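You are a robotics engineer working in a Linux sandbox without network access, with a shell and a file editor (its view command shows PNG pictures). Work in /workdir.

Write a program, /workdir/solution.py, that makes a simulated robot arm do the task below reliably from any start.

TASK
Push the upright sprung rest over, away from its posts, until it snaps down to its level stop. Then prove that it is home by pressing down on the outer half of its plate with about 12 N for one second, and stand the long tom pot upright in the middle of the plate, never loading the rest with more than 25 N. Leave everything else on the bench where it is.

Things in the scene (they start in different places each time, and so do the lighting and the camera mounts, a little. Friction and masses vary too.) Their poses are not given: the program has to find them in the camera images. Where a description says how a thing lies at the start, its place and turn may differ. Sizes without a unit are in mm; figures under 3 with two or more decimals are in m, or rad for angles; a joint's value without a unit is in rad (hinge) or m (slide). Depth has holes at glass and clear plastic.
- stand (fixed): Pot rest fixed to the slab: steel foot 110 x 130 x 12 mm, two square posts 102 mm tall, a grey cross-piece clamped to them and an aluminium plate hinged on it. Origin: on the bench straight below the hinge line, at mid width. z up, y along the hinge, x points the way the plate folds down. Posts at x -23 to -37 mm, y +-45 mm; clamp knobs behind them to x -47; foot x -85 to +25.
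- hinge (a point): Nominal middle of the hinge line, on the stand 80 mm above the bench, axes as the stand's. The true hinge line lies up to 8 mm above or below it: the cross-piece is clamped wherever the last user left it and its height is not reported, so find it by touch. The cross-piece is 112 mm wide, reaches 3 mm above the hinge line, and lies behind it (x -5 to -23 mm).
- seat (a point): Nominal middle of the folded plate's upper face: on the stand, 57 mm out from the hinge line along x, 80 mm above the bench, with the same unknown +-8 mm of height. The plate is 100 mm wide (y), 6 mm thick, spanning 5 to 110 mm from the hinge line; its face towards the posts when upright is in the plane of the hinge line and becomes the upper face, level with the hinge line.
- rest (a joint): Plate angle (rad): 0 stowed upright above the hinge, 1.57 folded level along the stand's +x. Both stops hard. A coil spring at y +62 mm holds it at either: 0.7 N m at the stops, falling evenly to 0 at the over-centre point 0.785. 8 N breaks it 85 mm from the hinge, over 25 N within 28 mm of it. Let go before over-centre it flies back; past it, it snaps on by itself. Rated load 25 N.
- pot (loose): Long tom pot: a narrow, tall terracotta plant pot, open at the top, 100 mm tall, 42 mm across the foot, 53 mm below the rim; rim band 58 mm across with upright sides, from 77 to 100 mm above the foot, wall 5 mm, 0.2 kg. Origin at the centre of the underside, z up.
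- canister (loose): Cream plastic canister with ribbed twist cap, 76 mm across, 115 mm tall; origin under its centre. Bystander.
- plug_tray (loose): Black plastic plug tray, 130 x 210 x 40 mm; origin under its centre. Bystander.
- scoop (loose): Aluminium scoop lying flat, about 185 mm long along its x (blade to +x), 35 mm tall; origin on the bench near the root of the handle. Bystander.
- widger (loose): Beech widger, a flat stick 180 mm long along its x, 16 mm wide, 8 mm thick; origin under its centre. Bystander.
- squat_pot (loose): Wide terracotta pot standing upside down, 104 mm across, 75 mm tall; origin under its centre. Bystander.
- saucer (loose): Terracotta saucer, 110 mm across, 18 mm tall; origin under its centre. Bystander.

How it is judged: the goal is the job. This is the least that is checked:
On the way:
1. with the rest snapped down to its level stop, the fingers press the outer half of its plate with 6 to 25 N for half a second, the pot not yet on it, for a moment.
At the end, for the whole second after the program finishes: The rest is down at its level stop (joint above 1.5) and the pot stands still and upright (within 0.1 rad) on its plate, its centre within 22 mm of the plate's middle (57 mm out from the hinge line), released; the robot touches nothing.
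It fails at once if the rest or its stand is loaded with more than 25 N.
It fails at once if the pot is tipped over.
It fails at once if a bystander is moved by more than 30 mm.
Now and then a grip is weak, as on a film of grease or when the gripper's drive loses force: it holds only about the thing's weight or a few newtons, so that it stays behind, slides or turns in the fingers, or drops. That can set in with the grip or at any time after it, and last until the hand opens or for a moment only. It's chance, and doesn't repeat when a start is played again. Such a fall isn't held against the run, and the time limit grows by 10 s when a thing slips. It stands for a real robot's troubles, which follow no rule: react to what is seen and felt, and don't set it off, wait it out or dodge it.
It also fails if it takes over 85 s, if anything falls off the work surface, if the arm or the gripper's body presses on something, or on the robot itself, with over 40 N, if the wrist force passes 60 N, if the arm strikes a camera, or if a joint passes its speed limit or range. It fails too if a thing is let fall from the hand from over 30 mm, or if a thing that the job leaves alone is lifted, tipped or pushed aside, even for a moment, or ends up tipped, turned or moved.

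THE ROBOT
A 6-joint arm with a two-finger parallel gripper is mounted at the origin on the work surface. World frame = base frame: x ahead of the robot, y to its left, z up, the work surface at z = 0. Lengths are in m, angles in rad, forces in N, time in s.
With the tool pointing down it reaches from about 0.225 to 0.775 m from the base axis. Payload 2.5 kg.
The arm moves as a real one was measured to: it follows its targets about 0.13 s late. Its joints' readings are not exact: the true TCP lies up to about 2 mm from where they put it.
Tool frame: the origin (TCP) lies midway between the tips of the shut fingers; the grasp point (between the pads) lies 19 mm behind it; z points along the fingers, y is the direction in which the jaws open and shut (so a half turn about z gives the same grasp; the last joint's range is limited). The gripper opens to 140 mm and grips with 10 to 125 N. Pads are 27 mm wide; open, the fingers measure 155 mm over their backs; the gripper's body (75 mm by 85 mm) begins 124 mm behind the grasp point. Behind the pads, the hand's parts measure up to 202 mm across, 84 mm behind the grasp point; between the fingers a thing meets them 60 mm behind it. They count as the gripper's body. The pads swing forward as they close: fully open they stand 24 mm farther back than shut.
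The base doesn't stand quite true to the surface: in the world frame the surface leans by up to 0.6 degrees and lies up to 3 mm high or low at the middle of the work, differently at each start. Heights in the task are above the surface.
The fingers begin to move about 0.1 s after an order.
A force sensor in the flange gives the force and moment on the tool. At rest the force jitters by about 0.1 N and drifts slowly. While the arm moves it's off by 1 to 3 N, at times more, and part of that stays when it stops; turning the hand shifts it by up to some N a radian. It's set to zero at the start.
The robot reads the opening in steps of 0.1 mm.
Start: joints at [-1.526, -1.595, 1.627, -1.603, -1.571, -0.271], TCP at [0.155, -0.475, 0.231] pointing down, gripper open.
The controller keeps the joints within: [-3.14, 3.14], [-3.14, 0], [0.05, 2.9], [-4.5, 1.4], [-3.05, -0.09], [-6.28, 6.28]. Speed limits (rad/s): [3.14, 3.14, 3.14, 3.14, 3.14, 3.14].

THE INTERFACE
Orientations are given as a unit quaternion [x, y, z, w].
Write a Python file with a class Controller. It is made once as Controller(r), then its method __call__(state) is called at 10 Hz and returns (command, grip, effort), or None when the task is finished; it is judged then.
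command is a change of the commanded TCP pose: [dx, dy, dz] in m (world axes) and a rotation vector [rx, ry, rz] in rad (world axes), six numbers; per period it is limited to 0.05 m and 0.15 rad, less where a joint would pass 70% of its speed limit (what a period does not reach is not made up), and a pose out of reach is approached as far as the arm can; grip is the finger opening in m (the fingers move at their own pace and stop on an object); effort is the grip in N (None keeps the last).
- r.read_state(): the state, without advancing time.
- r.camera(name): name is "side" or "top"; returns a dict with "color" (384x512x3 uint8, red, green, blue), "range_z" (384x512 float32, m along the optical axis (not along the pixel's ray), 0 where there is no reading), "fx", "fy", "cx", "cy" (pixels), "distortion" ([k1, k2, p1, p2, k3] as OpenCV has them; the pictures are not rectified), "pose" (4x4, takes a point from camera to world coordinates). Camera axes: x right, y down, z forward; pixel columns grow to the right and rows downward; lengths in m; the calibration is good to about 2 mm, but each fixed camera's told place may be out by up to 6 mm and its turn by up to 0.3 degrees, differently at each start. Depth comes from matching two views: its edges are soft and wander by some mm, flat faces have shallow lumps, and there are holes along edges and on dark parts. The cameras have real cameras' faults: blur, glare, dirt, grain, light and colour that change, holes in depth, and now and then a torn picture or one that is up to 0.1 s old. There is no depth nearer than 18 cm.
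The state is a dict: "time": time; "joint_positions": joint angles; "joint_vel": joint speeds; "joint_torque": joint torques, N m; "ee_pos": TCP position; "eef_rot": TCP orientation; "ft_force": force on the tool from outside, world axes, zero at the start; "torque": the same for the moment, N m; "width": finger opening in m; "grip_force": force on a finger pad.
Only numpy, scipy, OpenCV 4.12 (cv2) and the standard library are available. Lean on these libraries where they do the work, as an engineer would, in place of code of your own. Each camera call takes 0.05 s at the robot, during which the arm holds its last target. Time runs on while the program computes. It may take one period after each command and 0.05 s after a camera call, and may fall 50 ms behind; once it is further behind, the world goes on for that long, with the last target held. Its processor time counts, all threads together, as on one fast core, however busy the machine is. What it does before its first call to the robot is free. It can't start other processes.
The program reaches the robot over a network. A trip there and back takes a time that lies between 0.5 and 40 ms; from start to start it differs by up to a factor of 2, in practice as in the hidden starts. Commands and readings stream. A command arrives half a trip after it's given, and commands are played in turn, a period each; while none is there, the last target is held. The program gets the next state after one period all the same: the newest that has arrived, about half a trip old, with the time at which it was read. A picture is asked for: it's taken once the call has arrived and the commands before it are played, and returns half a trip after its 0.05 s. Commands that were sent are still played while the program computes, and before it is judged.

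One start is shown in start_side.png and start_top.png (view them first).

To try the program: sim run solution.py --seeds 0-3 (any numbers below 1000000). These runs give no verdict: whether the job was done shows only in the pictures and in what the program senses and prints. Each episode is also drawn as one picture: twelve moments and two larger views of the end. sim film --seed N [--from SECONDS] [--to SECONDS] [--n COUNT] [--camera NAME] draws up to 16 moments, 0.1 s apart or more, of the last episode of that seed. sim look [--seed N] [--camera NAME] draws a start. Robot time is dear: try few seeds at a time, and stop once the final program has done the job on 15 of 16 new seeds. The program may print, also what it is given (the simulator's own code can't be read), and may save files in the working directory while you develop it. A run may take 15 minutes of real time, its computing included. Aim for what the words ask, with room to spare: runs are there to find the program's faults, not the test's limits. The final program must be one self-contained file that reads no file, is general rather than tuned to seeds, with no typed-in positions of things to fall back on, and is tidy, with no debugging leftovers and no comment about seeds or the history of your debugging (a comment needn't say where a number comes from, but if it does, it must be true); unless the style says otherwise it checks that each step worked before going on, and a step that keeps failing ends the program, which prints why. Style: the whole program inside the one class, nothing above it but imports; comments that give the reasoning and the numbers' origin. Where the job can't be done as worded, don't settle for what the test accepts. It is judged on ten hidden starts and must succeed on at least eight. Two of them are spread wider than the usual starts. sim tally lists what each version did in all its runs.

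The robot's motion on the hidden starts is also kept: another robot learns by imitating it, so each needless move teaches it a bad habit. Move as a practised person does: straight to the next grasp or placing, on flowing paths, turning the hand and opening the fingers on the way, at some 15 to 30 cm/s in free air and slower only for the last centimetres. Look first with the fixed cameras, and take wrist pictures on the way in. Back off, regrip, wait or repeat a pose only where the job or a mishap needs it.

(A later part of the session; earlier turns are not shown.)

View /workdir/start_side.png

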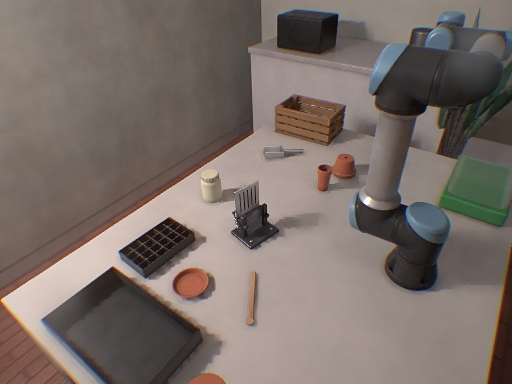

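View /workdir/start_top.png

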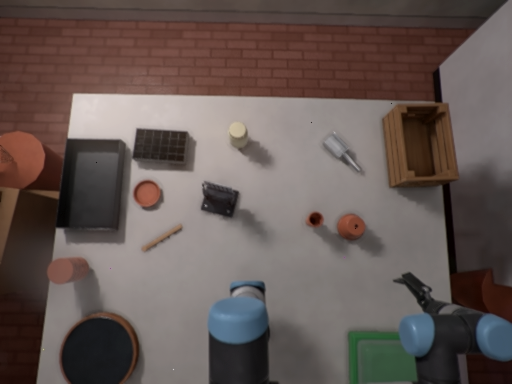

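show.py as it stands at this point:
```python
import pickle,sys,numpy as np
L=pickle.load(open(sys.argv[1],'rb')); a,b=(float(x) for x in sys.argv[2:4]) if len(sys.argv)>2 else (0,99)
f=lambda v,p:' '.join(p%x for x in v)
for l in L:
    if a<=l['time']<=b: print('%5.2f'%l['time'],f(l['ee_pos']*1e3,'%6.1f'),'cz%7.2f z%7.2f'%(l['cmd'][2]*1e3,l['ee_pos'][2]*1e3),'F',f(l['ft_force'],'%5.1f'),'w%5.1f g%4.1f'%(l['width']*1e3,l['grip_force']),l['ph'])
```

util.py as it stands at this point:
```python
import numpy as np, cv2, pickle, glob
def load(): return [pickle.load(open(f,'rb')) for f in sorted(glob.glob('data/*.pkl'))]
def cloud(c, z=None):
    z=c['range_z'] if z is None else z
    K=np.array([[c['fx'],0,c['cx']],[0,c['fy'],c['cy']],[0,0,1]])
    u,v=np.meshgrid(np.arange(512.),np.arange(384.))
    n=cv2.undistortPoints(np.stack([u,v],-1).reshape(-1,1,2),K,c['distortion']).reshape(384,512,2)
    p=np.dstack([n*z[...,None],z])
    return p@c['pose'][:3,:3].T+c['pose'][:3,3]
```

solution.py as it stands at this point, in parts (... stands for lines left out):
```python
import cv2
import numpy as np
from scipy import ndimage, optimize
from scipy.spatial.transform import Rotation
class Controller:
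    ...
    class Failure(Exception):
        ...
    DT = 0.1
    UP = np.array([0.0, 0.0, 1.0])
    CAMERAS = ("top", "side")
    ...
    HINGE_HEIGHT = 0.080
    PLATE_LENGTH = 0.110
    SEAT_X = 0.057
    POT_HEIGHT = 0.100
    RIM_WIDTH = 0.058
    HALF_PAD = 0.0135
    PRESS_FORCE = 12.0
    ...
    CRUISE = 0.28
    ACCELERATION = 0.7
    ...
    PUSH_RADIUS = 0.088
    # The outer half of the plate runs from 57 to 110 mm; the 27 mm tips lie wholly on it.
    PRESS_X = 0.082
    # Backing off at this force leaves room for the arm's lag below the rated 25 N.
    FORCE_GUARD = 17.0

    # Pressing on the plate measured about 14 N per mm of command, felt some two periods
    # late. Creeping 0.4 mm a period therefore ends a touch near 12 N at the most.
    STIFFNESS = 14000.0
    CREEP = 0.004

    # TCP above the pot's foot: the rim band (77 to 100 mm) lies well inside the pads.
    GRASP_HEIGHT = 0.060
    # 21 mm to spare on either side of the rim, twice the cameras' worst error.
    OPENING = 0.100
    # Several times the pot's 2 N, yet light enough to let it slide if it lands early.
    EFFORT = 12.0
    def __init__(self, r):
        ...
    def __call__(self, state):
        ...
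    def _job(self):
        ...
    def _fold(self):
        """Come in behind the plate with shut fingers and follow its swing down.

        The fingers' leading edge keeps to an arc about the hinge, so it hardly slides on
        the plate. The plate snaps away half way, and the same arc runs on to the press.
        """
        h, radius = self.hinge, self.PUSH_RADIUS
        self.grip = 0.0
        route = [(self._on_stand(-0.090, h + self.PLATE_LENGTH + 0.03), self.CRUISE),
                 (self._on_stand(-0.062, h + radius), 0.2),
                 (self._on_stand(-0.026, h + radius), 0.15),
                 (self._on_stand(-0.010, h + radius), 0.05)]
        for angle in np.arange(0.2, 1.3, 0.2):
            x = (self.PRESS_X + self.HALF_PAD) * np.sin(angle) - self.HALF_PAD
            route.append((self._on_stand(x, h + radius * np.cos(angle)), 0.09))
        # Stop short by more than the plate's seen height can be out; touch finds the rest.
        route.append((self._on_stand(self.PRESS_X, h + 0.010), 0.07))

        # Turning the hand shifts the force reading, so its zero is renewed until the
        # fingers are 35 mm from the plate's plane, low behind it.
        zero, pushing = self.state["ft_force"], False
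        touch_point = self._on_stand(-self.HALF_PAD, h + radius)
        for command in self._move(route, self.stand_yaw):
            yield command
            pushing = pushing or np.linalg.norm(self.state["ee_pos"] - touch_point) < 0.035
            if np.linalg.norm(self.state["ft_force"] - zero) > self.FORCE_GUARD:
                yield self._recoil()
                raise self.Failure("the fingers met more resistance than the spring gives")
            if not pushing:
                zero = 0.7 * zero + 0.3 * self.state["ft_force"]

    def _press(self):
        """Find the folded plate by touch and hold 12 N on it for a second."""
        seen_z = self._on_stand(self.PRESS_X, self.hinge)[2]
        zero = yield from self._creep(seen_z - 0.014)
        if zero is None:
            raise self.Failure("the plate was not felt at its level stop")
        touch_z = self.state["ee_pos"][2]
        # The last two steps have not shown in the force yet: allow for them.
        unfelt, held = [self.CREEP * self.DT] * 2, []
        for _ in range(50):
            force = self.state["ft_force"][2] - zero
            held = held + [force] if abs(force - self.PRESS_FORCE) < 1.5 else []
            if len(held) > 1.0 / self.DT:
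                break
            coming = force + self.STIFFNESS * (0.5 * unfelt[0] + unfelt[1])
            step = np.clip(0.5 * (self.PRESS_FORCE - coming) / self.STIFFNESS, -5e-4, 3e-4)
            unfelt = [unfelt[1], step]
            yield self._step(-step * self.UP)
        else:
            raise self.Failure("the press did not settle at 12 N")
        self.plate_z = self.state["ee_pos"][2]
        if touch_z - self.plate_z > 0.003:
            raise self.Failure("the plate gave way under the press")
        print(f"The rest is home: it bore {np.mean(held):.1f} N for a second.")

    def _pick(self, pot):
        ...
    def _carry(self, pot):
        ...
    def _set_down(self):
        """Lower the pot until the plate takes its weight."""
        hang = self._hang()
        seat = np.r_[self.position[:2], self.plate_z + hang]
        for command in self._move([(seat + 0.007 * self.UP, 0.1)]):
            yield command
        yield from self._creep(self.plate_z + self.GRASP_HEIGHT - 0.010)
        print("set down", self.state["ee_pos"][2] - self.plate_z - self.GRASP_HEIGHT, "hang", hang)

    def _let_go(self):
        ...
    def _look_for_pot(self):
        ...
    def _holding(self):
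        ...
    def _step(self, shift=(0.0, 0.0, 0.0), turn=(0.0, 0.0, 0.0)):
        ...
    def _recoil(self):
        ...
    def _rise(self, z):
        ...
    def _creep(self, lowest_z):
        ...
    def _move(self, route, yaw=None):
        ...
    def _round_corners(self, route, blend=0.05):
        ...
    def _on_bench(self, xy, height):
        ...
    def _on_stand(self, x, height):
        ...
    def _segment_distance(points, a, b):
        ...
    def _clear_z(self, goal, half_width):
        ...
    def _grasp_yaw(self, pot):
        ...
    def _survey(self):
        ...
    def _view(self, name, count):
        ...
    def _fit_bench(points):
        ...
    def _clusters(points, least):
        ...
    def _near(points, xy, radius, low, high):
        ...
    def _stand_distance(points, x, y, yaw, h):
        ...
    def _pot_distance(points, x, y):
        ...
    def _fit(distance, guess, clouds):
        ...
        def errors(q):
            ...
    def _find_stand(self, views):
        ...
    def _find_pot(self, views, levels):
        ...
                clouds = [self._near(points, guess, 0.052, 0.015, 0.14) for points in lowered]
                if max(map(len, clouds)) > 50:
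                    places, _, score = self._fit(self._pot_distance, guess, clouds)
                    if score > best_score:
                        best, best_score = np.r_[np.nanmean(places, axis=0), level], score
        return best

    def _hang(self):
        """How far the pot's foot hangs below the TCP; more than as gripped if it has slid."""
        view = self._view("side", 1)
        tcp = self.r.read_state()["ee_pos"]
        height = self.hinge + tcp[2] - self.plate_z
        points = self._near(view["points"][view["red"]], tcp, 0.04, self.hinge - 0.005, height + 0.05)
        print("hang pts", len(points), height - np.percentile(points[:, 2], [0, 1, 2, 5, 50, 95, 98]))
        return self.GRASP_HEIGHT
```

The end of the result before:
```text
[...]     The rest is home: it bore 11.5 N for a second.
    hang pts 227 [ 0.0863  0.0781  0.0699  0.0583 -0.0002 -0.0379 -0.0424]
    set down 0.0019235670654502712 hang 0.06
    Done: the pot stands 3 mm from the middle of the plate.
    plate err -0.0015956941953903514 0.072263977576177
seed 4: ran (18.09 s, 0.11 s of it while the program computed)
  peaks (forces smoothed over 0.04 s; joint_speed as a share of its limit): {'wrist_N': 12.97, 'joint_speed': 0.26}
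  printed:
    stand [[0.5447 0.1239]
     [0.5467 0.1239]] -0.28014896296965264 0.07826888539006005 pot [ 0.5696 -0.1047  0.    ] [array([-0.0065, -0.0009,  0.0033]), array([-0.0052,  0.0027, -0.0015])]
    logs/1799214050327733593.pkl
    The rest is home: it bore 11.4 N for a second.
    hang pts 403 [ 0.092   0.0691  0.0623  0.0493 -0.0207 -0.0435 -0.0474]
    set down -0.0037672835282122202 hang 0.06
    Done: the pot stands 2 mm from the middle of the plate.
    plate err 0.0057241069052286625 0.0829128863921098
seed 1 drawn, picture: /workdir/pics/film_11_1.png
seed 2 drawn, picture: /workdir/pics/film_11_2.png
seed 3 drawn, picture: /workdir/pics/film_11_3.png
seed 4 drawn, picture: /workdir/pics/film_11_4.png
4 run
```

```bash
cd /workdir; python3 show.py logs/1799214050318313970.pkl 2.4 30 | cut -c1-100
cat > v3.py <<'E'
from util import *
import sys
rows=[]
for f in sys.argv[1:]:
    S=pickle.load(open(f,'rb')); L=pickle.load(open(f.replace('shots','logs'),'rb')); row=[]
    for i,n,c in S[6:8]:
        p=L[min(i,len(L)-1)]['cmd']-[0,0,.03]; q=np.linalg.inv(c['pose'])@np.r_[p,1]; u=int(q[0]/q[2]*c['fx']+c['cx']); v=int(q[1]/q[2]*c['fy']+c['cy'])
        sl=np.s_[v-40:v+40,u-32:u+32]; P=cloud(c)
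        h=cv2.applyColorMap(np.clip((P[...,2]+.02)/.26*255,0,255).astype(np.uint8),cv2.COLORMAP_TURBO); h[c['range_z']==0]=0
        row+=[cv2.resize(x[sl],None,fx=5,fy=5,interpolation=cv2.INTER_NEAREST) for x in (c['color'][...,::-1],h)]
    rows.append(np.hstack(row))
cv2.imwrite('z.png',np.vstack(rows))
E
python3 v3.py shots/17992140*
```

View /workdir/z.png

```text
 2.47  496.1 -184.9  194.8 cz 162.61 z 194.84 F   1.3   4.8   0.8 w  0.0 g 0.0 _fold
 2.57  507.7 -179.2  180.4 cz 158.29 z 180.40 F   0.9   5.6  -1.2 w  0.0 g 0.0 _fold
 2.67  519.1 -175.2  167.6 cz 158.20 z 167.63 F   0.4   5.1   0.2 w  0.0 g 0.0 _fold
 2.77  531.7 -171.4  160.8 cz 158.16 z 160.78 F   0.1   5.2  -0.0 w  0.0 g 0.0 _fold
 2.87  543.5 -167.9  158.7 cz 158.12 z 158.71 F   1.4   6.0  -0.1 w  0.0 g 0.0 _fold
 2.97  551.4 -165.5  158.2 cz 158.06 z 158.22 F   0.3   5.2   0.2 w  0.0 g 0.0 _fold
 3.07  557.0 -163.8  158.1 cz 157.85 z 158.12 F   0.2   5.0   0.2 w  0.0 g 0.0 _fold
 3.17  562.0 -162.4  158.1 cz 157.17 z 158.06 F   0.5   5.0   0.1 w  0.0 g 0.0 _fold
 3.27  567.0 -160.9  157.9 cz 155.70 z 157.89 F   0.4   5.1  -0.4 w  0.0 g 0.0 _fold
 3.37  573.0 -159.2  157.5 cz 153.48 z 157.51 F  -8.5   5.8   7.0 w  0.0 g 4.0 _fold
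 3.47  581.0 -156.7  156.4 cz 150.58 z 156.42 F  -6.1   7.2   7.8 w  0.0 g 3.5 _fold
 3.57  589.3 -154.1  154.5 cz 146.94 z 154.46 F  -5.5   7.9   5.3 w  0.0 g 2.9 _fold
 3.67  597.5 -151.5  151.6 cz 142.58 z 151.65 F  -4.6   9.0   3.7 w  0.0 g 2.3 _fold
 3.77  605.3 -149.2  148.0 cz 137.52 z 147.99 F  -3.6   8.5   0.4 w  0.0 g 1.7 _fold
 3.87  612.9 -147.1  143.7 cz 131.79 z 143.74 F  -2.8   6.0  -0.6 w  0.0 g 1.1 _fold
 3.97  620.3 -145.2  139.0 cz 125.43 z 138.97 F  -0.8   5.2  -1.2 w  0.0 g 0.4 _fold
 4.07  627.2 -143.2  133.6 cz 118.48 z 133.57 F   1.3   6.1   0.3 w  0.0 g 0.0 _fold
 4.17  633.4 -141.4  127.4 cz 111.00 z 127.44 F   0.4   5.2   0.2 w  0.0 g 0.0 _fold
 4.27  639.0 -139.7  120.7 cz 103.03 z 120.67 F   1.3   4.9   0.5 w  0.0 g 0.0 _fold
 4.37  643.9 -138.3  113.4 cz  96.00 z 113.37 F   1.2   4.8   1.4 w  0.0 g 0.0 _fold
 4.47  648.0 -137.0  105.7 cz  89.37 z 105.65 F   1.0   5.2  -0.1 w  0.0 g 0.0 _fold
 4.57  651.0 -136.1   98.4 cz  82.70 z  98.39 F   1.6   5.3   0.2 w  0.0 g 0.0 _fold
 4.67  653.3 -135.5   91.6 cz  79.39 z  91.56 F   1.2   4.7  -0.2 w  0.0 g 0.0 _fold
 4.77  655.2 -134.9   85.1 cz  78.99 z  85.13 F   1.1   5.4   0.0 w  0.0 g 0.0 _press/_creep
 4.87  656.3 -134.5   80.9 cz  78.59 z  80.90 F   1.5   5.0  -0.0 w  0.0 g 0.0 _press/_creep
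 4.97  656.7 -134.4   79.3 cz  78.19 z  79.33 F   0.7   4.5   0.0 w  0.0 g 0.0 _press/_creep
 5.07  656.8 -134.4   78.7 cz  77.79 z  78.74 F   0.8   4.5   0.5 w  0.0 g 0.0 _press/_creep
 5.17  656.9 -134.4   78.3 cz  77.39 z  78.32 F   0.8   5.1   0.4 w  0.0 g 0.0 _press/_creep
 5.27  656.9 -134.4   77.9 cz  76.99 z  77.93 F   0.9   5.5   0.5 w  0.0 g 0.0 _press/_creep
 5.37  656.9 -134.4   77.5 cz  76.59 z  77.51 F   1.0   5.3   0.9 w  0.0 g 0.0 _press/_creep
 5.47  656.9 -134.4   77.1 cz  76.19 z  77.12 F   0.6   5.2   0.7 w  0.0 g 0.0 _press/_creep
 5.57  656.9 -134.4   76.7 cz  75.79 z  76.72 F   1.2   5.4   1.0 w  0.0 g 0.0 _press/_creep
 5.67  656.9 -134.4   76.3 cz  75.39 z  76.32 F   0.4   4.9   0.6 w  0.0 g 0.0 _press/_creep
 5.77  656.9 -134.4   75.9 cz  74.99 z  75.93 F   0.3   5.2   0.5 w  0.0 g 0.0 _press/_creep
 5.87  656.9 -134.4   75.5 cz  74.59 z  75.53 F   1.1   5.1   0.7 w  0.0 g 0.0 _press/_creep
 5.97  656.9 -134.4   75.1 cz  74.19 z  75.12 F   0.1   5.3   0.5 w  0.0 g 0.0 _press/_creep
 6.07  656.9 -134.4   74.7 cz  73.79 z  74.73 F   0.6   5.1   0.5 w  0.0 g 0.0 _press/_creep
 6.17  656.9 -134.4   74.3 cz  73.39 z  74.32 F   0.4   4.8   0.3 w  0.0 g 0.0 _press/_creep
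 6.27  656.9 -134.4   73.9 cz  72.99 z  73.92 F   0.1   5.3   0.4 w  0.0 g 0.0 _press/_creep
 6.37  656.9 -134.4   73.5 cz  72.59 z  73.51 F   0.1   5.0  -0.0 w  0.0 g 0.0 _press/_creep
 6.47  656.9 -134.4   73.1 cz  72.19 z  73.13 F   0.4   5.4   0.1 w  0.0 g 0.0 _press/_creep
 6.57  656.9 -134.4   72.7 cz  71.79 z  72.72 F   0.7   5.5   0.2 w  0.0 g 0.0 _press/_creep
 6.67  656.9 -134.4   72.3 cz  71.39 z  72.34 F   0.6   5.1   0.9 w  0.0 g 0.0 _press/_creep
 6.77  656.9 -134.4   71.9 cz  70.99 z  71.91 F   0.8   5.0   0.6 w  0.0 g 0.0 _press/_creep
 6.87  656.9 -134.4   71.6 cz  70.97 z  71.61 F  -0.3   5.9   3.5 w  0.0 g 1.6 _press
 6.97  656.9 -134.4   71.5 cz  70.89 z  71.55 F  -1.5   6.2   6.9 w  0.0 g 3.1 _press
 7.07  656.9 -134.4   71.5 cz  70.75 z  71.52 F  -1.9   6.5   7.2 w  0.0 g 3.5 _press
 7.17  656.9 -134.5   71.5 cz  70.69 z  71.50 F  -2.3   6.3   8.1 w  0.0 g 3.9 _press
 7.27  657.0 -134.5   71.5 cz  70.65 z  71.47 F  -2.7   6.5   9.3 w  0.0 g 4.4 _press
 7.37  657.0 -134.5   71.5 cz  70.60 z  71.45 F  -3.3   6.6  10.0 w  0.0 g 4.7 _press
 7.47  657.0 -134.5   71.4 cz  70.57 z  71.44 F  -3.2   6.5  10.6 w  0.0 g 4.9 _press
 7.57  657.0 -134.5   71.4 cz  70.54 z  71.42 F  -3.8   6.8  10.6 w  0.0 g 5.1 _press
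 7.67  657.0 -134.5   71.4 cz  70.52 z  71.41 F  -3.6   6.7  11.0 w  0.0 g 5.3 _press
 7.77  657.0 -134.5   71.4 cz  70.50 z  71.42 F  -3.8   6.9  11.3 w  0.0 g 5.4 _press
 7.87  657.0 -134.5   71.4 cz  70.49 z  71.40 F  -3.9   6.8  11.7 w  0.0 g 5.5 _press
 7.97  657.0 -134.5   71.4 cz  70.48 z  71.40 F  -3.6   6.7  11.6 w  0.0 g 5.6 _press
 8.07  657.0 -134.5   71.4 cz  70.46 z  71.40 F  -3.8   7.0  11.6 w  0.0 g 5.6 _press
 8.17  657.0 -134.5   71.4 cz  70.46 z  71.40 F  -4.0   6.9  11.8 w  0.0 g 5.7 _press
 8.27  657.0 -134.5   71.4 cz  70.44 z  71.39 F  -4.0   6.8  11.6 w  0.0 g 5.7 _press
 8.37  657.0 -134.5   71.4 cz  70.45 z  71.38 F  -4.3   6.8  12.3 w  0.0 g 5.8 _press
 8.47  657.0 -134.5   71.4 cz  70.44 z  71.38 F  -4.0   6.8  12.2 w  0.0 g 5.8 _press
 8.57  657.0 -134.5   71.4 cz  70.43 z  71.39 F  -4.3   6.8  12.0 w  0.0 g 5.8 _press
 8.67  657.0 -134.5   71.4 cz  73.75 z  71.37 F  -4.3   7.1  12.2 w  0.0 g 5.8 _pick
 8.77  656.9 -134.4   71.5 cz  83.64 z  71.54 F  -1.5   6.0   5.4 w  0.0 g 2.4 _pick
 8.87  656.7 -134.3   73.5 cz 100.14 z  73.51 F   0.3   4.9  -0.5 w  0.0 g 0.0 _pick
 8.97  656.7 -134.3   81.3 cz 120.28 z  81.35 F   0.6   4.6  -1.6 w  0.0 g 0.0 _pick
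 9.07  656.8 -134.2   95.5 cz 134.13 z  95.48 F   1.0   4.7  -1.1 w 18.2 g 0.0 _pick
 9.17  656.7 -132.4  113.5 cz 142.22 z 113.47 F   0.8   4.0   0.2 w 43.2 g 0.0 _pick
 9.27  655.7 -124.8  128.7 cz 144.00 z 128.72 F   1.0   4.2   0.2 w 68.2 g 0.0 _pick
 9.37  653.3 -109.0  138.5 cz 144.00 z 138.55 F   1.0   2.6   1.1 w 93.1 g 0.0 _pick
 9.47  649.9  -86.0  142.8 cz 144.00 z 142.76 F   0.6   5.2  -0.0 w100.0 g 0.0 _pick
 9.57  645.8  -59.9  143.8 cz 144.00 z 143.81 F   1.2   5.3   1.0 w100.0 g 0.0 _pick
 9.67  641.7  -33.2  144.0 cz 144.00 z 143.99 F   1.6   4.3  -0.2 w100.0 g 0.0 _pick
 9.77  637.5   -6.3  144.0 cz 144.00 z 144.03 F   0.9   4.8   1.3 w100.0 g 0.0 _pick
 9.87  633.4   20.5  144.0 cz 144.00 z 144.03 F   1.8   4.7   0.5 w100.0 g 0.0 _pick
 9.97  629.3   47.4  144.0 cz 144.00 z 144.04 F   0.2   5.0  -1.4 w100.0 g 0.0 _pick
10.07  625.1   74.2  144.0 cz 144.00 z 144.03 F   2.1   4.9  -0.2 w100.0 g 0.0 _pick
10.17  621.0  101.1  144.0 cz 144.00 z 144.02 F   0.7   5.5   1.6 w100.0 g 0.0 _pick
10.27  616.8  128.0  144.0 cz 144.00 z 144.03 F   2.2   3.8   1.4 w100.0 g 0.0 _pick
10.37  612.7  154.8  144.0 cz 140.85 z 144.04 F   1.4   4.3   0.8 w100.0 g 0.0 _pick
10.47  608.7  181.5  143.8 cz 131.38 z 143.81 F   1.3   4.8   0.4 w100.0 g 0.0 _pick
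10.57  604.9  206.2  141.2 cz 118.15 z 141.23 F   0.8   6.1  -0.3 w100.0 g 0.0 _pick
10.67  601.9  224.6  133.6 cz 102.87 z 133.63 F   0.0   6.2   0.8 w100.0 g 0.0 _pick
10.77  600.2  235.3  122.0 cz  87.33 z 122.05 F  -0.1   6.4   0.2 w100.0 g 0.0 _pick
10.87  599.4  240.0  107.6 cz  72.21 z 107.64 F  -0.4   5.8   0.6 w100.0 g 0.0 _pick
10.97  599.2  241.2   92.4 cz  62.31 z  92.37 F   0.9   5.7   1.6 w100.0 g 0.0 _pick
11.07  599.0  241.5   77.6 cz  59.00 z  77.56 F  -0.2   5.2   0.3 w100.0 g 0.0 _pick
11.17  598.8  241.5   66.4 cz  59.00 z  66.39 F   1.1   4.6  -0.4 w100.0 g 0.0 _pick
11.27  598.8  241.4   60.9 cz  59.00 z  60.87 F   1.1   4.9  -0.7 w100.0 g 0.0 _pick
11.37  598.9  241.5   59.3 cz  59.00 z  59.29 F   1.3   5.1  -0.0 w 81.8 g 0.0 _pick
11.47  599.1  241.4   59.1 cz  59.00 z  59.14 F  -0.1   7.2   5.6 w 57.1 g11.6 _pick
11.57  599.2  241.4   59.2 cz  62.38 z  59.25 F   1.4   3.9   1.8 w 57.1 g11.9 _carry
11.67  599.0  241.4   59.4 cz  72.40 z  59.43 F   1.3   3.8  -2.2 w 57.1 g12.3 _carry
11.77  598.6  241.4   61.8 cz  89.14 z  61.76 F   1.1   5.1  -3.5 w 57.1 g12.4 _carry
11.87  598.6  241.4   69.8 cz 112.57 z  69.82 F   0.2   5.1  -3.3 w 57.1 g12.4 _carry
11.97  598.7  241.4   84.4 cz 137.76 z  84.37 F   1.9   3.7  -3.8 w 57.1 g12.4 _carry
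12.07  599.0  241.2  105.2 cz 154.64 z 105.23 F   1.5   5.9  -3.9 w 57.1 g12.4 _carry
12.17  599.5  238.7  128.8 cz 164.16 z 128.77 F   0.7   7.3  -2.5 w 57.1 g12.4 _carry
12.27  600.3  230.4  147.8 cz 166.37 z 147.76 F   0.9   7.5  -1.9 w 57.1 g12.4 _carry
12.37  601.7  214.9  159.6 cz 166.37 z 159.65 F   0.3   6.3  -1.7 w 57.1 g12.4 _carry
12.47  603.6  192.2  164.6 cz 166.37 z 164.60 F   0.4   6.5  -0.8 w 57.1 g12.4 _carry
12.57  605.9  166.0  165.9 cz 166.37 z 165.89 F   1.2   5.9  -1.3 w 57.1 g12.4 _carry
12.67  608.3  138.9  166.1 cz 166.37 z 166.09 F   1.5   5.1  -0.5 w 57.1 g12.4 _carry
12.77  610.7  111.7  166.1 cz 166.37 z 166.14 F  -0.2   4.1  -1.3 w 57.1 g12.4 _carry
12.87  613.2   84.4  166.2 cz 166.37 z 166.16 F   1.7   5.1  -3.0 w 57.1 g12.4 _carry
12.97  615.6   57.2  166.1 cz 166.37 z 166.14 F   1.1   5.8  -1.3 w 57.1 g12.4 _carry
13.07  618.0   29.9  166.1 cz 166.37 z 166.14 F   0.8   5.4  -2.1 w 57.1 g12.4 _carry
13.17  620.4    2.7  166.1 cz 166.37 z 166.15 F   0.9   6.6  -0.9 w 57.1 g12.4 _carry
13.27  622.8  -24.6  166.1 cz 166.37 z 166.13 F   2.2   6.7  -2.3 w 57.1 g12.4 _carry
13.37  625.2  -51.8  166.1 cz 166.37 z 166.14 F   1.1   6.1  -1.8 w 57.1 g12.4 _carry
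13.47  627.6  -78.7  166.1 cz 166.37 z 166.11 F   0.5   3.5  -1.9 w 57.1 g12.4 _carry
13.57  629.6 -102.7  166.1 cz 166.37 z 166.10 F   0.9   3.6  -1.5 w 57.1 g12.4 _carry
13.67  631.1 -121.1  166.1 cz 166.37 z 166.12 F   2.3   4.2  -2.5 w 57.1 g12.4 _carry
13.77  632.0 -132.4  166.0 cz 163.86 z 166.02 F   1.9   4.5  -2.9 w 57.1 g12.4 _set_down
13.93  632.7 -140.6  165.8 cz 156.60 z 165.83 F   0.6   5.3  -2.3 w 57.1 g12.4 _set_down
14.03  632.9 -141.3  163.8 cz 148.14 z 163.83 F   0.9   5.3  -1.7 w 57.1 g12.4 _set_down
14.13  632.9 -141.4  158.3 cz 140.89 z 158.26 F   0.8   5.1  -1.9 w 57.1 g12.4 _set_down
14.23  632.8 -141.4  150.6 cz 138.37 z 150.58 F   0.7   5.0  -1.1 w 57.1 g12.4 _set_down
14.33  632.7 -141.4  143.4 cz 137.97 z 143.40 F   0.5   4.6  -2.5 w 57.1 g12.4 _set_down/_creep
14.43  632.7 -141.4  139.4 cz 137.57 z 139.45 F   0.7   5.4  -3.1 w 57.1 g12.4 _set_down/_creep
14.53  632.7 -141.4  138.0 cz 137.17 z 138.02 F   0.6   5.2  -2.6 w 57.1 g12.4 _set_down/_creep
14.63  632.7 -141.4  137.4 cz 136.77 z 137.45 F   1.1   5.0  -2.5 w 57.1 g12.4 _set_down/_creep
14.73  632.8 -141.4  137.0 cz 136.37 z 137.04 F   0.7   5.5  -2.2 w 57.1 g12.4 _set_down/_creep
14.83  632.8 -141.4  136.6 cz 135.97 z 136.63 F   1.0   5.3  -2.1 w 57.1 g12.4 _set_down/_creep
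14.93  632.8 -141.4  136.2 cz 135.57 z 136.22 F   0.5   5.6  -2.1 w 57.1 g12.4 _set_down/_creep
15.03  632.8 -141.4  135.8 cz 135.17 z 135.83 F   0.8   5.0  -2.0 w 57.1 g12.4 _set_down/_creep
15.13  632.8 -141.4  135.4 cz 134.77 z 135.42 F   0.8   4.9  -1.8 w 57.1 g12.4 _set_down/_creep
15.23  632.8 -141.4  135.0 cz 134.37 z 135.03 F   0.5   5.1  -2.0 w 57.1 g12.4 _set_down/_creep
15.33  632.8 -141.4  134.6 cz 133.97 z 134.62 F   0.7   4.9  -2.6 w 57.1 g12.4 _set_down/_creep
15.43  632.7 -141.4  134.2 cz 133.57 z 134.22 F   0.9   4.9  -1.8 w 57.1 g12.4 _set_down/_creep
15.53  632.8 -141.4  133.8 cz 133.17 z 133.83 F   0.8   5.0  -2.5 w 57.1 g12.4 _set_down/_creep
15.63  632.8 -141.4  133.4 cz 132.77 z 133.43 F   0.7   4.7  -2.7 w 57.1 g12.4 _set_down/_creep
15.73  632.8 -141.4  133.0 cz 132.37 z 133.04 F   0.8   5.2  -2.6 w 57.1 g12.4 _set_down/_creep
15.83  632.8 -141.4  132.6 cz 131.97 z 132.63 F   0.6   5.1  -2.4 w 57.1 g12.4 _set_down/_creep
15.93  632.8 -141.4  132.2 cz 131.57 z 132.22 F   0.3   5.2  -2.3 w 57.1 g12.4 _set_down/_creep
16.03  632.8 -141.4  131.8 cz 131.17 z 131.84 F  -0.3   4.8  -2.4 w 57.1 g12.4 _set_down/_creep
16.13  632.8 -141.4  131.4 cz 130.77 z 131.44 F   0.1   4.9  -1.6 w 57.1 g12.4 _set_down/_creep
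16.23  632.9 -141.4  131.3 cz 130.77 z 131.26 F   0.1   5.1   1.5 w 57.1 g12.5 _let_go
16.33  633.0 -141.5  131.2 cz 130.77 z 131.15 F   0.2   5.4   3.7 w 57.1 g12.6 _let_go
16.43  632.9 -141.5  130.8 cz 133.70 z 130.83 F   0.5   4.8   0.5 w 75.2 g 0.0 _let_go/_rise/_move
16.53  632.8 -141.4  131.0 cz 142.22 z 131.00 F   0.4   5.2  -0.1 w 98.8 g 0.0 _let_go/_rise/_move
16.63  632.8 -141.4  133.3 cz 156.49 z 133.35 F   0.8   5.3  -0.9 w100.0 g 0.0 _let_go/_rise/_move
16.73  632.8 -141.4  140.3 cz 175.05 z 140.27 F   1.1   5.7  -1.1 w100.0 g 0.0 _let_go/_rise/_move
16.83  632.8 -141.4  152.6 cz 189.33 z 152.60 F   1.3   5.8  -2.2 w100.0 g 0.0 _let_go/_rise/_move
16.93  633.1 -141.5  169.0 cz 197.85 z 168.99 F   1.5   5.2   1.1 w100.0 g 0.0 _let_go/_rise/_move
17.03  633.2 -141.6  184.0 cz 200.77 z 183.98 F   1.6   5.1   0.9 w100.0 g 0.0 _let_go/_rise/_move
17.13  633.1 -141.6  194.2 cz 200.77 z 194.20 F   0.4   5.8   0.9 w100.0 g 0.0
```

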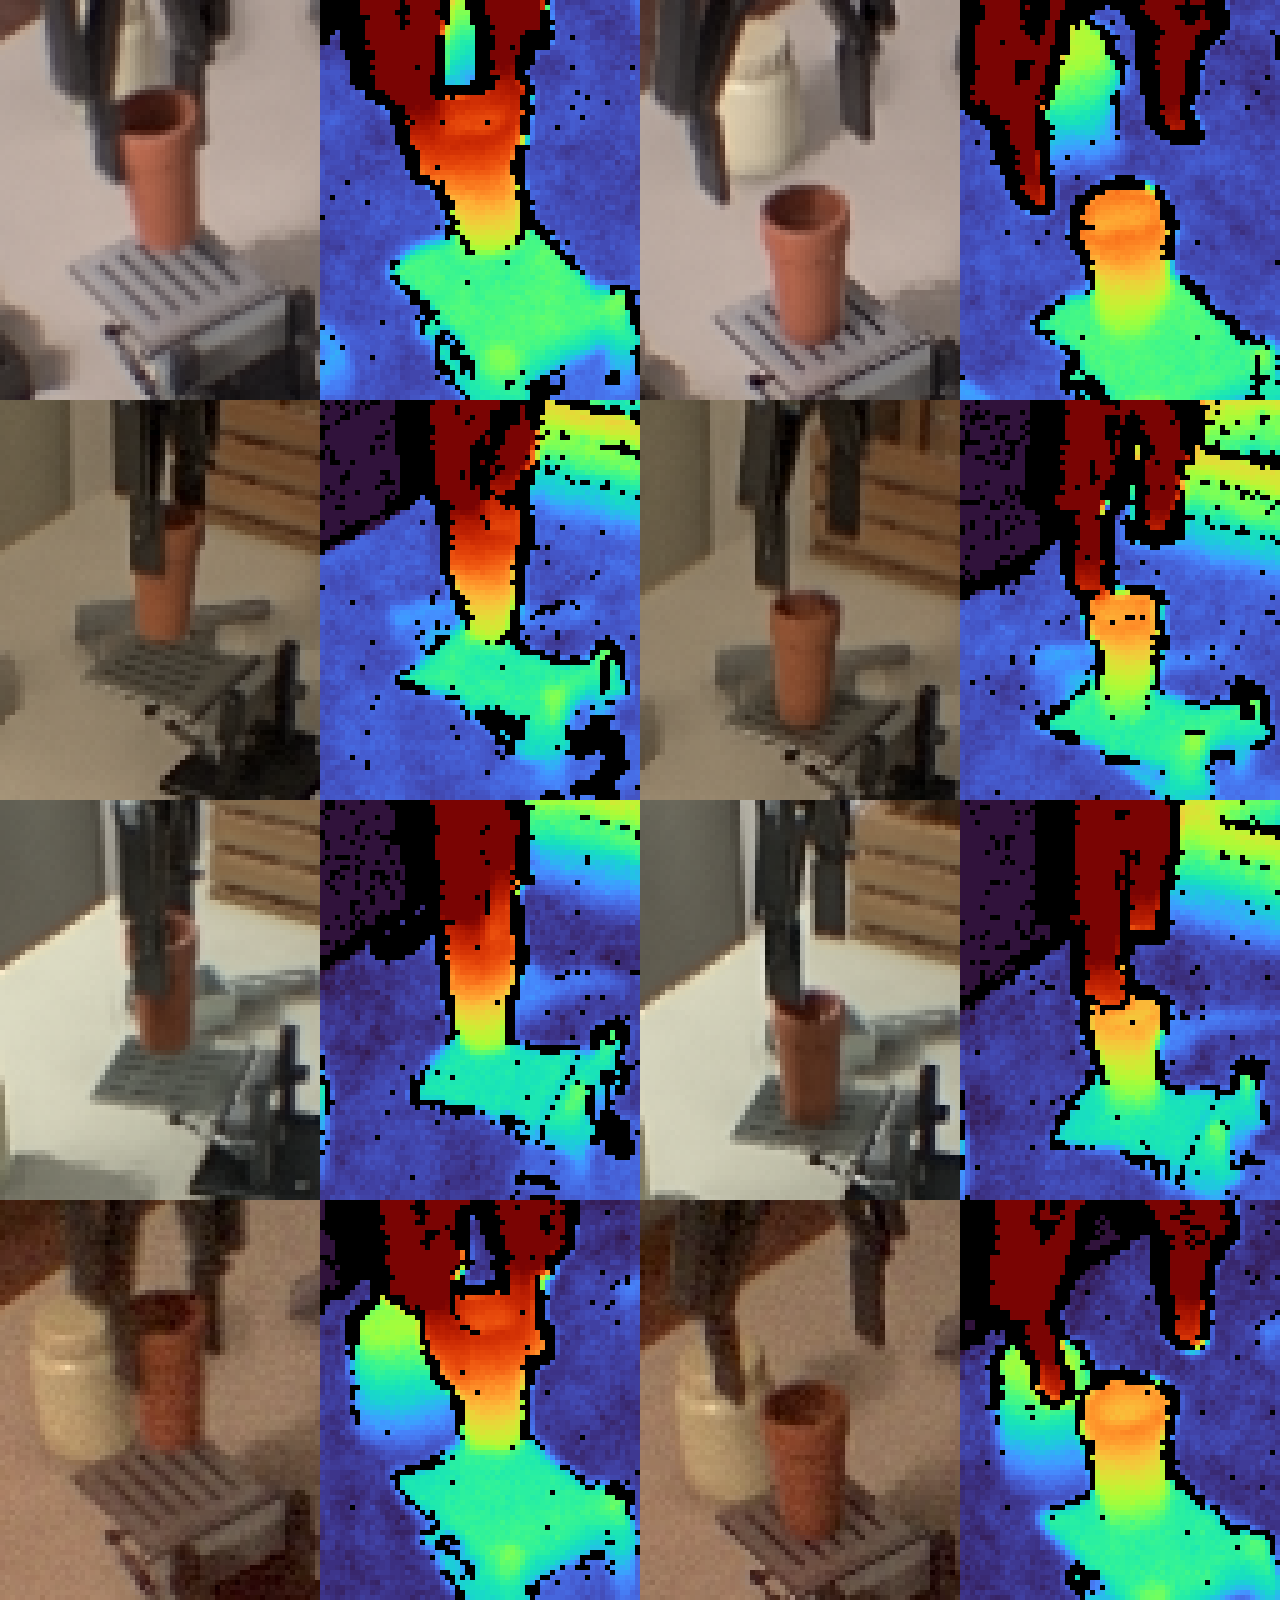

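```bash
cd /workdir; python3 - <<'E'
s=open('solution.py').read()
a=s.index('    def _hang(self):')
s=s[:a]+'''    def _hang(self):
        """How far the pot's foot hangs below the TCP, which grows if it has slid; None if unseen."""
        view = self._view("side", 1)
        tcp = self.r.read_state()["ee_pos"]
        height = self.hinge + tcp[2] - self.plate_z
        points = self._near(view["points"][view["red"]], tcp, 0.04, self.hinge, height + 0.06)
        if len(points) < 60:
            return None
        # Against set-downs found by touch, this percentile read the rim 4 mm too high.
        rim = np.percentile(points[:, 2], 98) - 0.004
        # It cannot slide upwards: less than this would be a misreading.
        return max(height - rim + self.POT_HEIGHT, self.GRASP_HEIGHT - 0.004)
'''
s=s.replace('''        seat = np.r_[self.position[:2], self.plate_z + hang]
        for command in self._move([(seat + 0.007 * self.UP, 0.1)]):
            yield command
''','''        # Unseen, the pot may hang anywhere: then the whole way down is felt for.
        if hang is not None and self.position[2] > self.plate_z + hang + 0.007:
            yield from self._move([(np.r_[self.position[:2], self.plate_z + hang + 0.006], 0.1)])
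''')
s=s.replace("CREEP = 0.004","CREEP = 0.005").replace("Creeping 0.4 mm a period therefore ends a touch near 12 N at the most.","Creeping 0.5 mm a period therefore ends a touch near 14 N at the most.").replace("h + 0.010), 0.07","h + 0.012), 0.07")
s=s.replace("0.5 * (self.PRESS_FORCE - coming)","0.7 * (self.PRESS_FORCE - coming)")
open('solution.py','w').write(s)
E
cat solution.py wrap.txt > dev.py; sim run dev.py --seeds 5-12 | grep -v drawn
```

```text
seed 5: ran (16.87 s, 0.06 s of it while the program computed)
  peaks (forces smoothed over 0.04 s; joint_speed as a share of its limit): {'wrist_N': 13.12, 'joint_speed': 0.21}
  printed:
    stand [[ 0.4107 -0.2117]
     [ 0.4135 -0.2144]] -0.1489435662646795 0.088 pot [0.5894 0.1831 0.    ] [array([ 0.0006,  0.0102, -0.0008]), array([ 0.0048,  0.0141, -0.0053])]
    logs/1799214104595461245.pkl
    The rest is home: it bore 11.7 N for a second.
    set down 0.0012346030415106013 hang 0.055999999999999994
    Done: the pot stands 4 mm from the middle of the plate.
    plate err 0.00012102245332616668 0.08493046851610442
seed 6: ran (18.15 s, 0.05 s of it while the program computed)
  peaks (forces smoothed over 0.04 s; joint_speed as a share of its limit): {'wrist_N': 12.96, 'joint_speed': 0.26}
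  printed:
    stand [[0.606  0.2125]
     [0.6061 0.219 ]] -0.08039483407908962 0.07200000000000001 pot [ 0.5103 -0.0443  0.    ] [array([-0.0058, -0.0018,  0.0079]), array([0.0012, 0.0033, 0.0076])]
    logs/1799214105004162172.pkl
    The rest is home: it bore 11.4 N for a second.
    set down 0.00020728216399304444 hang 0.057276466375979856
    Done: the pot stands 1 mm from the middle of the plate.
    plate err 0.0017874534786762042 0.07575116488534325
seed 7: ran (17.67 s, 0.08 s of it while the program computed)
  peaks (forces smoothed over 0.04 s; joint_speed as a share of its limit): {'wrist_N': 12.9, 'joint_speed': 0.22}
  printed:
    stand [[ 0.5795 -0.0728]
     [ 0.5857 -0.0759]] -0.1946496313767755 0.0772521461295936 pot [0.4703 0.2978 0.    ] [array([ 0.0094,  0.0082, -0.0054]), array([ 0.008 ,  0.0099, -0.0058])]
    logs/1799214104693821439.pkl
    The rest is home: it bore 11.4 N for a second.
    set down -0.002335716216785716 hang 0.055999999999999994
    Done: the pot stands 5 mm from the middle of the plate.
    plate err 0.004268149200916935 0.08089635294251782
seed 8: ran (18.03 s, 0.07 s of it while the program computed)
  peaks (forces smoothed over 0.04 s; joint_speed as a share of its limit): {'wrist_N': 12.31, 'joint_speed': 0.31}
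  printed:
    stand [[0.4708 0.2216]
     [0.4704 0.2117]] 0.2140559438620327 0.07682499277700633 pot [ 0.5987 -0.0572  0.    ] [array([-0.0027,  0.0002,  0.0015]), array([-0.0022, -0.0015, -0.0005])]
    logs/1799214104771472574.pkl
    The rest is home: it bore 11.7 N for a second.
    set down -4.40166840860734e-05 hang 0.061205155815411305
    Done: the pot stands 3 mm from the middle of the plate.
    plate err 0.002667162219911229 0.07905807832187317
seed 9: ran (15.29 s)
  peaks (forces smoothed over 0.04 s; joint_speed as a share of its limit): {'wrist_N': 13.08, 'joint_speed': 0.28}
  printed:
    stand [[0.4423 0.0086]
     [0.4366 0.0113]] 0.20215731283126814 0.07668487692055595 pot [0.5216 0.1616 0.    ] [array([-0.0048, -0.0028, -0.0014]), array([-0.0079,  0.0024, -0.0074])]
    logs/1799214121328229368.pkl
    The rest is home: it bore 11.8 N for a second.
    set down -0.0013111483234621163 hang 0.055999999999999994
    Done: the pot stands 1 mm from the middle of the plate.
    plate err 0.00394937415322999 0.07792280631007005
seed 10: ran (19.74 s, 0.05 s of it while the program computed)
  peaks (forces smoothed over 0.04 s; joint_speed as a share of its limit): {'wrist_N': 12.88, 'joint_speed': 0.26}
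  printed:
    stand [[0.5481 0.1029]
     [0.5454 0.1117]] -0.2401124089870665 0.08543885344008949 pot [ 0.5807 -0.2356  0.    ] [array([-0.0074,  0.0085,  0.0048]), array([-0.006 ,  0.01  ,  0.0032])]
    logs/1799214126131571384.pkl
    The rest is home: it bore 11.6 N for a second.
    set down -0.00020280519599438773 hang 0.0680236535762894
    Done: the pot stands 5 mm from the middle of the plate.
    plate err 0.0021209569217450763 0.08841964067005495
seed 11: ran (17.23 s, 0.1 s of it while the program computed)
  peaks (forces smoothed over 0.04 s; joint_speed as a share of its limit): {'wrist_N': 13.29, 'joint_speed': 0.25}
  printed:
    stand [[0.5961 0.1477]
     [0.6057 0.1461]] -0.31332207603063805 0.07858293962214473 pot [ 0.4767 -0.0035  0.    ] [array([ 0.0018, -0.0034, -0.0042]), array([ 0.0066,  0.0005, -0.0046])]
    logs/1799214127819469145.pkl
    The rest is home: it bore 11.5 N for a second.
    set down 0.0018776814488926374 hang 0.055999999999999994
    Done: the pot stands 6 mm from the middle of the plate.
    plate err 0.0013047794398490797 0.07965173752240223
seed 12: ran (17.82 s, 0.06 s of it while the program computed)
  peaks (forces smoothed over 0.04 s; joint_speed as a share of its limit): {'wrist_N': 12.89, 'joint_speed': 0.22}
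  printed:
    stand [[ 0.6006 -0.1307]
     [ 0.6027 -0.1269]] -0.2365181437584951 0.08343680356957256 pot [0.4522 0.1404 0.    ] [array([ 0.0101, -0.0005, -0.0016]), array([ 0.0085, -0.0044, -0.0008])]
    logs/1799214129901623220.pkl
    The rest is home: it bore 11.4 N for a second.
    set down 8.171507468457406e-07 hang 0.060036478213066874
    Done: the pot stands 2 mm from the middle of the plate.
    plate err 0.0025809228667812434 0.08905567306196824
8 run
```

```bash
cd /workdir; cat > replay.py <<'E'
from util import *
import solution, io, contextlib
def replay(f):
    S=pickle.load(open(f,'rb')); L=pickle.load(open(f.replace('shots','logs'),'rb'))
    class R:
        i=0
        def camera(s,n): s.i+=1; return S[s.i-1][2]
    r=R(); c=solution.Controller(r)
    with contextlib.redirect_stdout(io.StringIO()): c.pot0=c._survey()
    return c,r,S,L
if __name__=='__main__':
  np.set_printoptions(precision=1,suppress=True,linewidth=200); ims=[]
  for f in sorted(glob.glob('shots/*'))[1:]:
    c,r,S,L=replay(f)
    pz=[l for l in L if l['ph']=='_press'][-1]['ee_pos'][2]; sd=[l for l in L if l['ph']=='_let_go'][0]['ee_pos'][2]
    i=S[6][0]; tcp=L[i+1]['ee_pos'].copy(); tcp[2]=L[i]['ee_pos'][2]; v=c._view('side',1); h=c.hinge+tcp[2]-pz
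    p=c._near(v['points'][v['red']],tcp,.04,c.hinge,h+.06)
    print(f[-12:],len(p),round((L[i]['ee_pos'][2]-L[i+1]['ee_pos'][2])*1e3,1),round((L[i-1]['ee_pos'][2]-L[i]['ee_pos'][2])*1e3,1),(h-np.percentile(p[:,2],[90,95,98])+.1-(sd-pz))*1e3,(h-np.percentile(p[:,2],[3,5,10])-(sd-pz))*1e3)
    cam=S[6][2]; P=cloud(cam); col=cam['color']+5.; red=col[...,0]/col[...,1]; red=red>1.25*np.median(red[abs(P[...,2])<.005])
    q=np.linalg.inv(cam['pose'])@np.r_[tcp,1]; u=int(q[0]/q[2]*cam['fx']+cam['cx']); w=int(q[1]/q[2]*cam['fy']+cam['cy']); sl=np.s_[w-28:w+28,u-20:u+20]
    im=cam['color'][...,::-1].copy(); im2=im.copy(); im2[red]=(0,255,0); ims.append(cv2.resize(np.hstack([im[sl],im2[sl]]),None,fx=5,fy=5,interpolation=cv2.INTER_NEAREST))
  cv2.imwrite('z.png',np.vstack([np.hstack(ims[k:k+4]) for k in (0,4,8)]))
E
ls shots; python3 - <<'E'
import re
s=open('/workdir/replay.py').read().replace("sorted(glob.glob('shots/*'))[1:]","sorted(glob.glob('shots/17992140*')+glob.glob('shots/17992141*'))")
open('/workdir/replay.py','w').write(s)
E
python3 replay.py
```

View /workdir/z.png

```text
1799213865060548518.pkl
1799214050236382328.pkl
1799214050257814751.pkl
1799214050318313970.pkl
1799214050327733593.pkl
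1799214104595461245.pkl
1799214104693821439.pkl
1799214104771472574.pkl
1799214105004162172.pkl
1799214121328229368.pkl
1799214126131571384.pkl
1799214127819469145.pkl
1799214129901623220.pkl
36382328.pkl 431 0.2 0.0 [ 4.  -0.1 -4.2] [ -7.  -12.7 -23.2]
57814751.pkl 234 4.9 4.1 [  4.4  -1.2 -13. ] [  2.5  -1.2 -12.2]
18313970.pkl 178 0.2 0.1 [ 2.  -2.8 -8.2] [ 8.6  1.8 -6.6]
27733593.pkl 406 0.2 0.0 [ 3.  -2.3 -5.5] [  2.   -7.  -16.8]
95461245.pkl 272 0.2 0.0 [  0.2  -5.6 -12.1] [  6.2  -0.2 -10.6]
93821439.pkl 295 4.7 3.5 [ 2.5 -0.5 -3.6] [ -4.7  -9.3 -17.6]
71472574.pkl 323 0.2 0.0 [ 2.8  0.6 -2.5] [ -1.8  -5.3 -14.9]
04162172.pkl 471 5.5 5.3 [ 5.1  0.8 -3.6] [  5.4  -0.7 -12.5]
28229368.pkl 275 0.2 -0.0 [ 2.1 -3.4 -8.6] [ -7.3 -10.  -16.3]
31571384.pkl 322 0.2 0.0 [7.3 5.9 4.2] [  6.7  -0.6 -11.6]
19469145.pkl 422 3.7 1.9 [  2.5  -1.8 -10.5] [ -5.  -10.6 -19.3]
01623220.pkl 276 3.2 1.6 [ 5.6  2.3 -2.4] [ -7.2  -9.2 -19.5]
```

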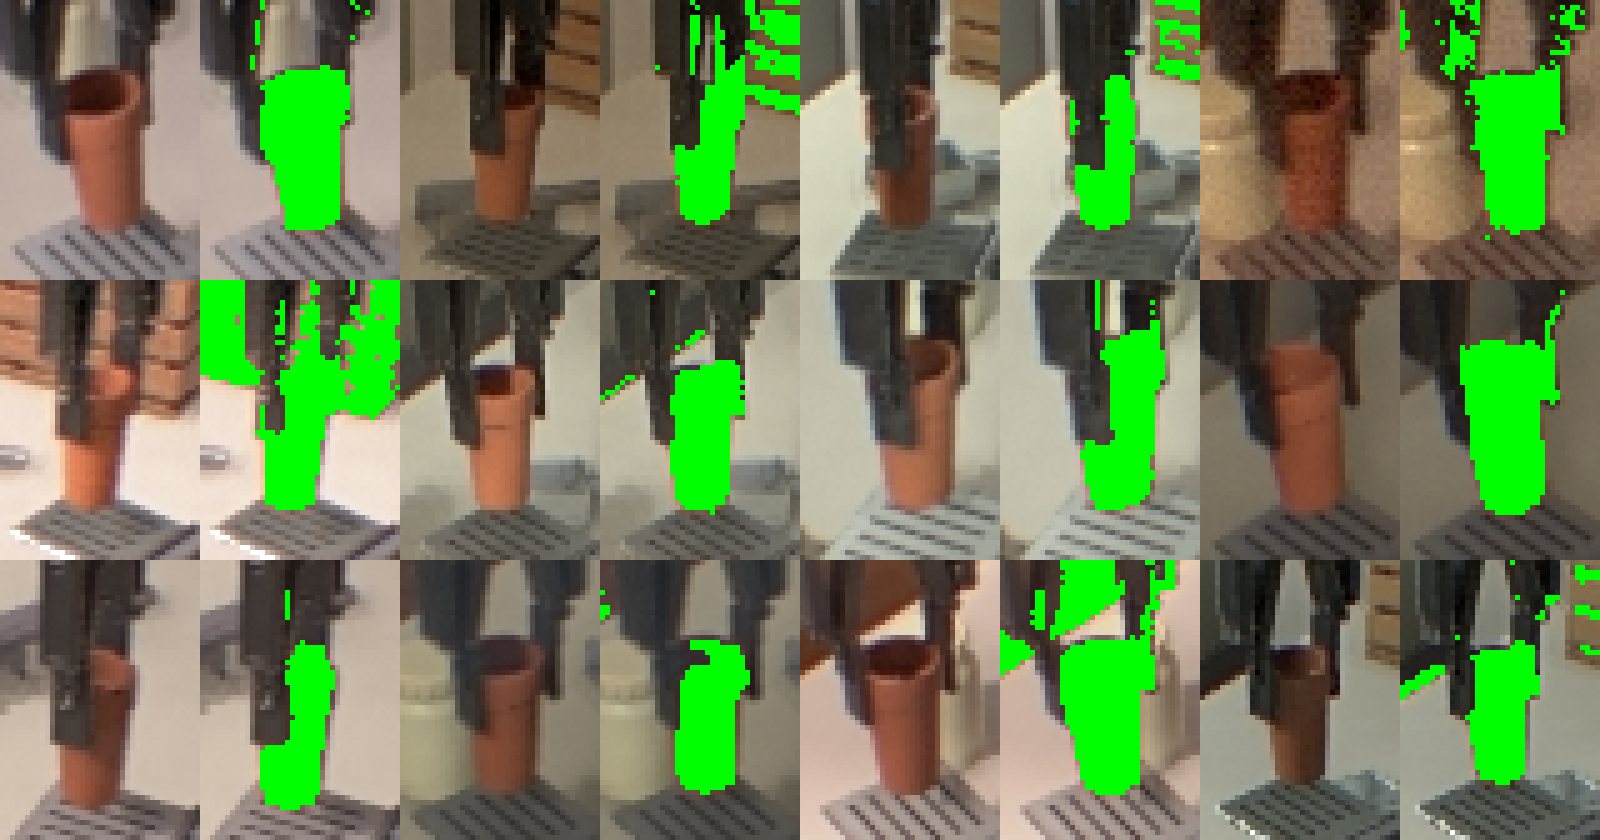

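```bash
cd /workdir; cat > h.py <<'E'
from replay import *
np.set_printoptions(precision=1,suppress=True,linewidth=200); E=[]
for f in sorted(glob.glob('shots/17992140*')+glob.glob('shots/17992141*')):
    c,r,S,L=replay(f)
    pz=[l for l in L if l['ph']=='_press'][-1]['ee_pos'][2]; sd=[l for l in L if l['ph']=='_let_go'][0]['ee_pos'][2]
    i=S[6][0]; tcp=L[i+1]['ee_pos'].copy(); tcp[2]=L[i]['cmd'][2]+0 if 0 else (L[i]['ee_pos'][2]+L[i+1]['ee_pos'][2])/2; v=c._view('side',1); h=c.hinge+tcp[2]-pz
    eye=S[6][2]['pose'][:3,3]
    p=c._near(v['points'][v['red']],tcp,.06,c.hinge-.01,h)
    d=np.linalg.norm(p[:,:2]-eye[:2],axis=1); z=eye[2]+(p[:,2]-eye[2])*np.median(d)/d
    d0=np.linalg.norm(tcp[:2]-eye[:2])-.021; z2=eye[2]+(p[:,2]-eye[2])*d0/d
    e=np.r_[h-np.sort(z)[[2,5,9]],h-np.sort(z2)[[2,5,9]]]-(sd-pz); E.append(e*1e3)
    print(len(p),e*1e3,round((np.median(d)-d0)*1e3,1))
print(np.mean(E,0),np.std(E,0))
E
python3 h.py
```

```text
155 [ -5.8  -6.8  -9.5 -10.3 -11.3 -14. ] 5.5
117 [ -5.3  -5.6  -9.7  -6.   -6.3 -10.3] 1.2
111 [-0.6 -4.9 -5.3  2.7 -1.6 -2. ] -5.3
139 [ -0.5  -4.   -7.   -7.4 -10.8 -13.8] 8.7
122 [-0.9 -4.4 -5.1 -0.2 -3.7 -4.4] -1.2
105 [ -5.8  -6.6 -10.3  -6.   -6.8 -10.5] 0.3
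149 [ -4.8  -6.2  -8.  -13.2 -14.6 -16.4] 9.2
177 [-0.7 -2.5 -4.7 -4.5 -6.3 -8.5] 4.8
129 [-5.4 -8.9 -9.8 -2.4 -5.9 -6.7] -4.1
142 [ -3.8  -4.1  -8.  -11.9 -12.2 -16. ] 10.6
152 [ -5.8  -7.4  -9.6  -6.7  -8.2 -10.4] 1.2
112 [ -9.   -9.2 -13.5  -9.2  -9.4 -13.7] 0.4
[ -4.   -5.9  -8.4  -6.2  -8.1 -10.6] [2.6 1.9 2.4 4.5 3.6 4.3]
```

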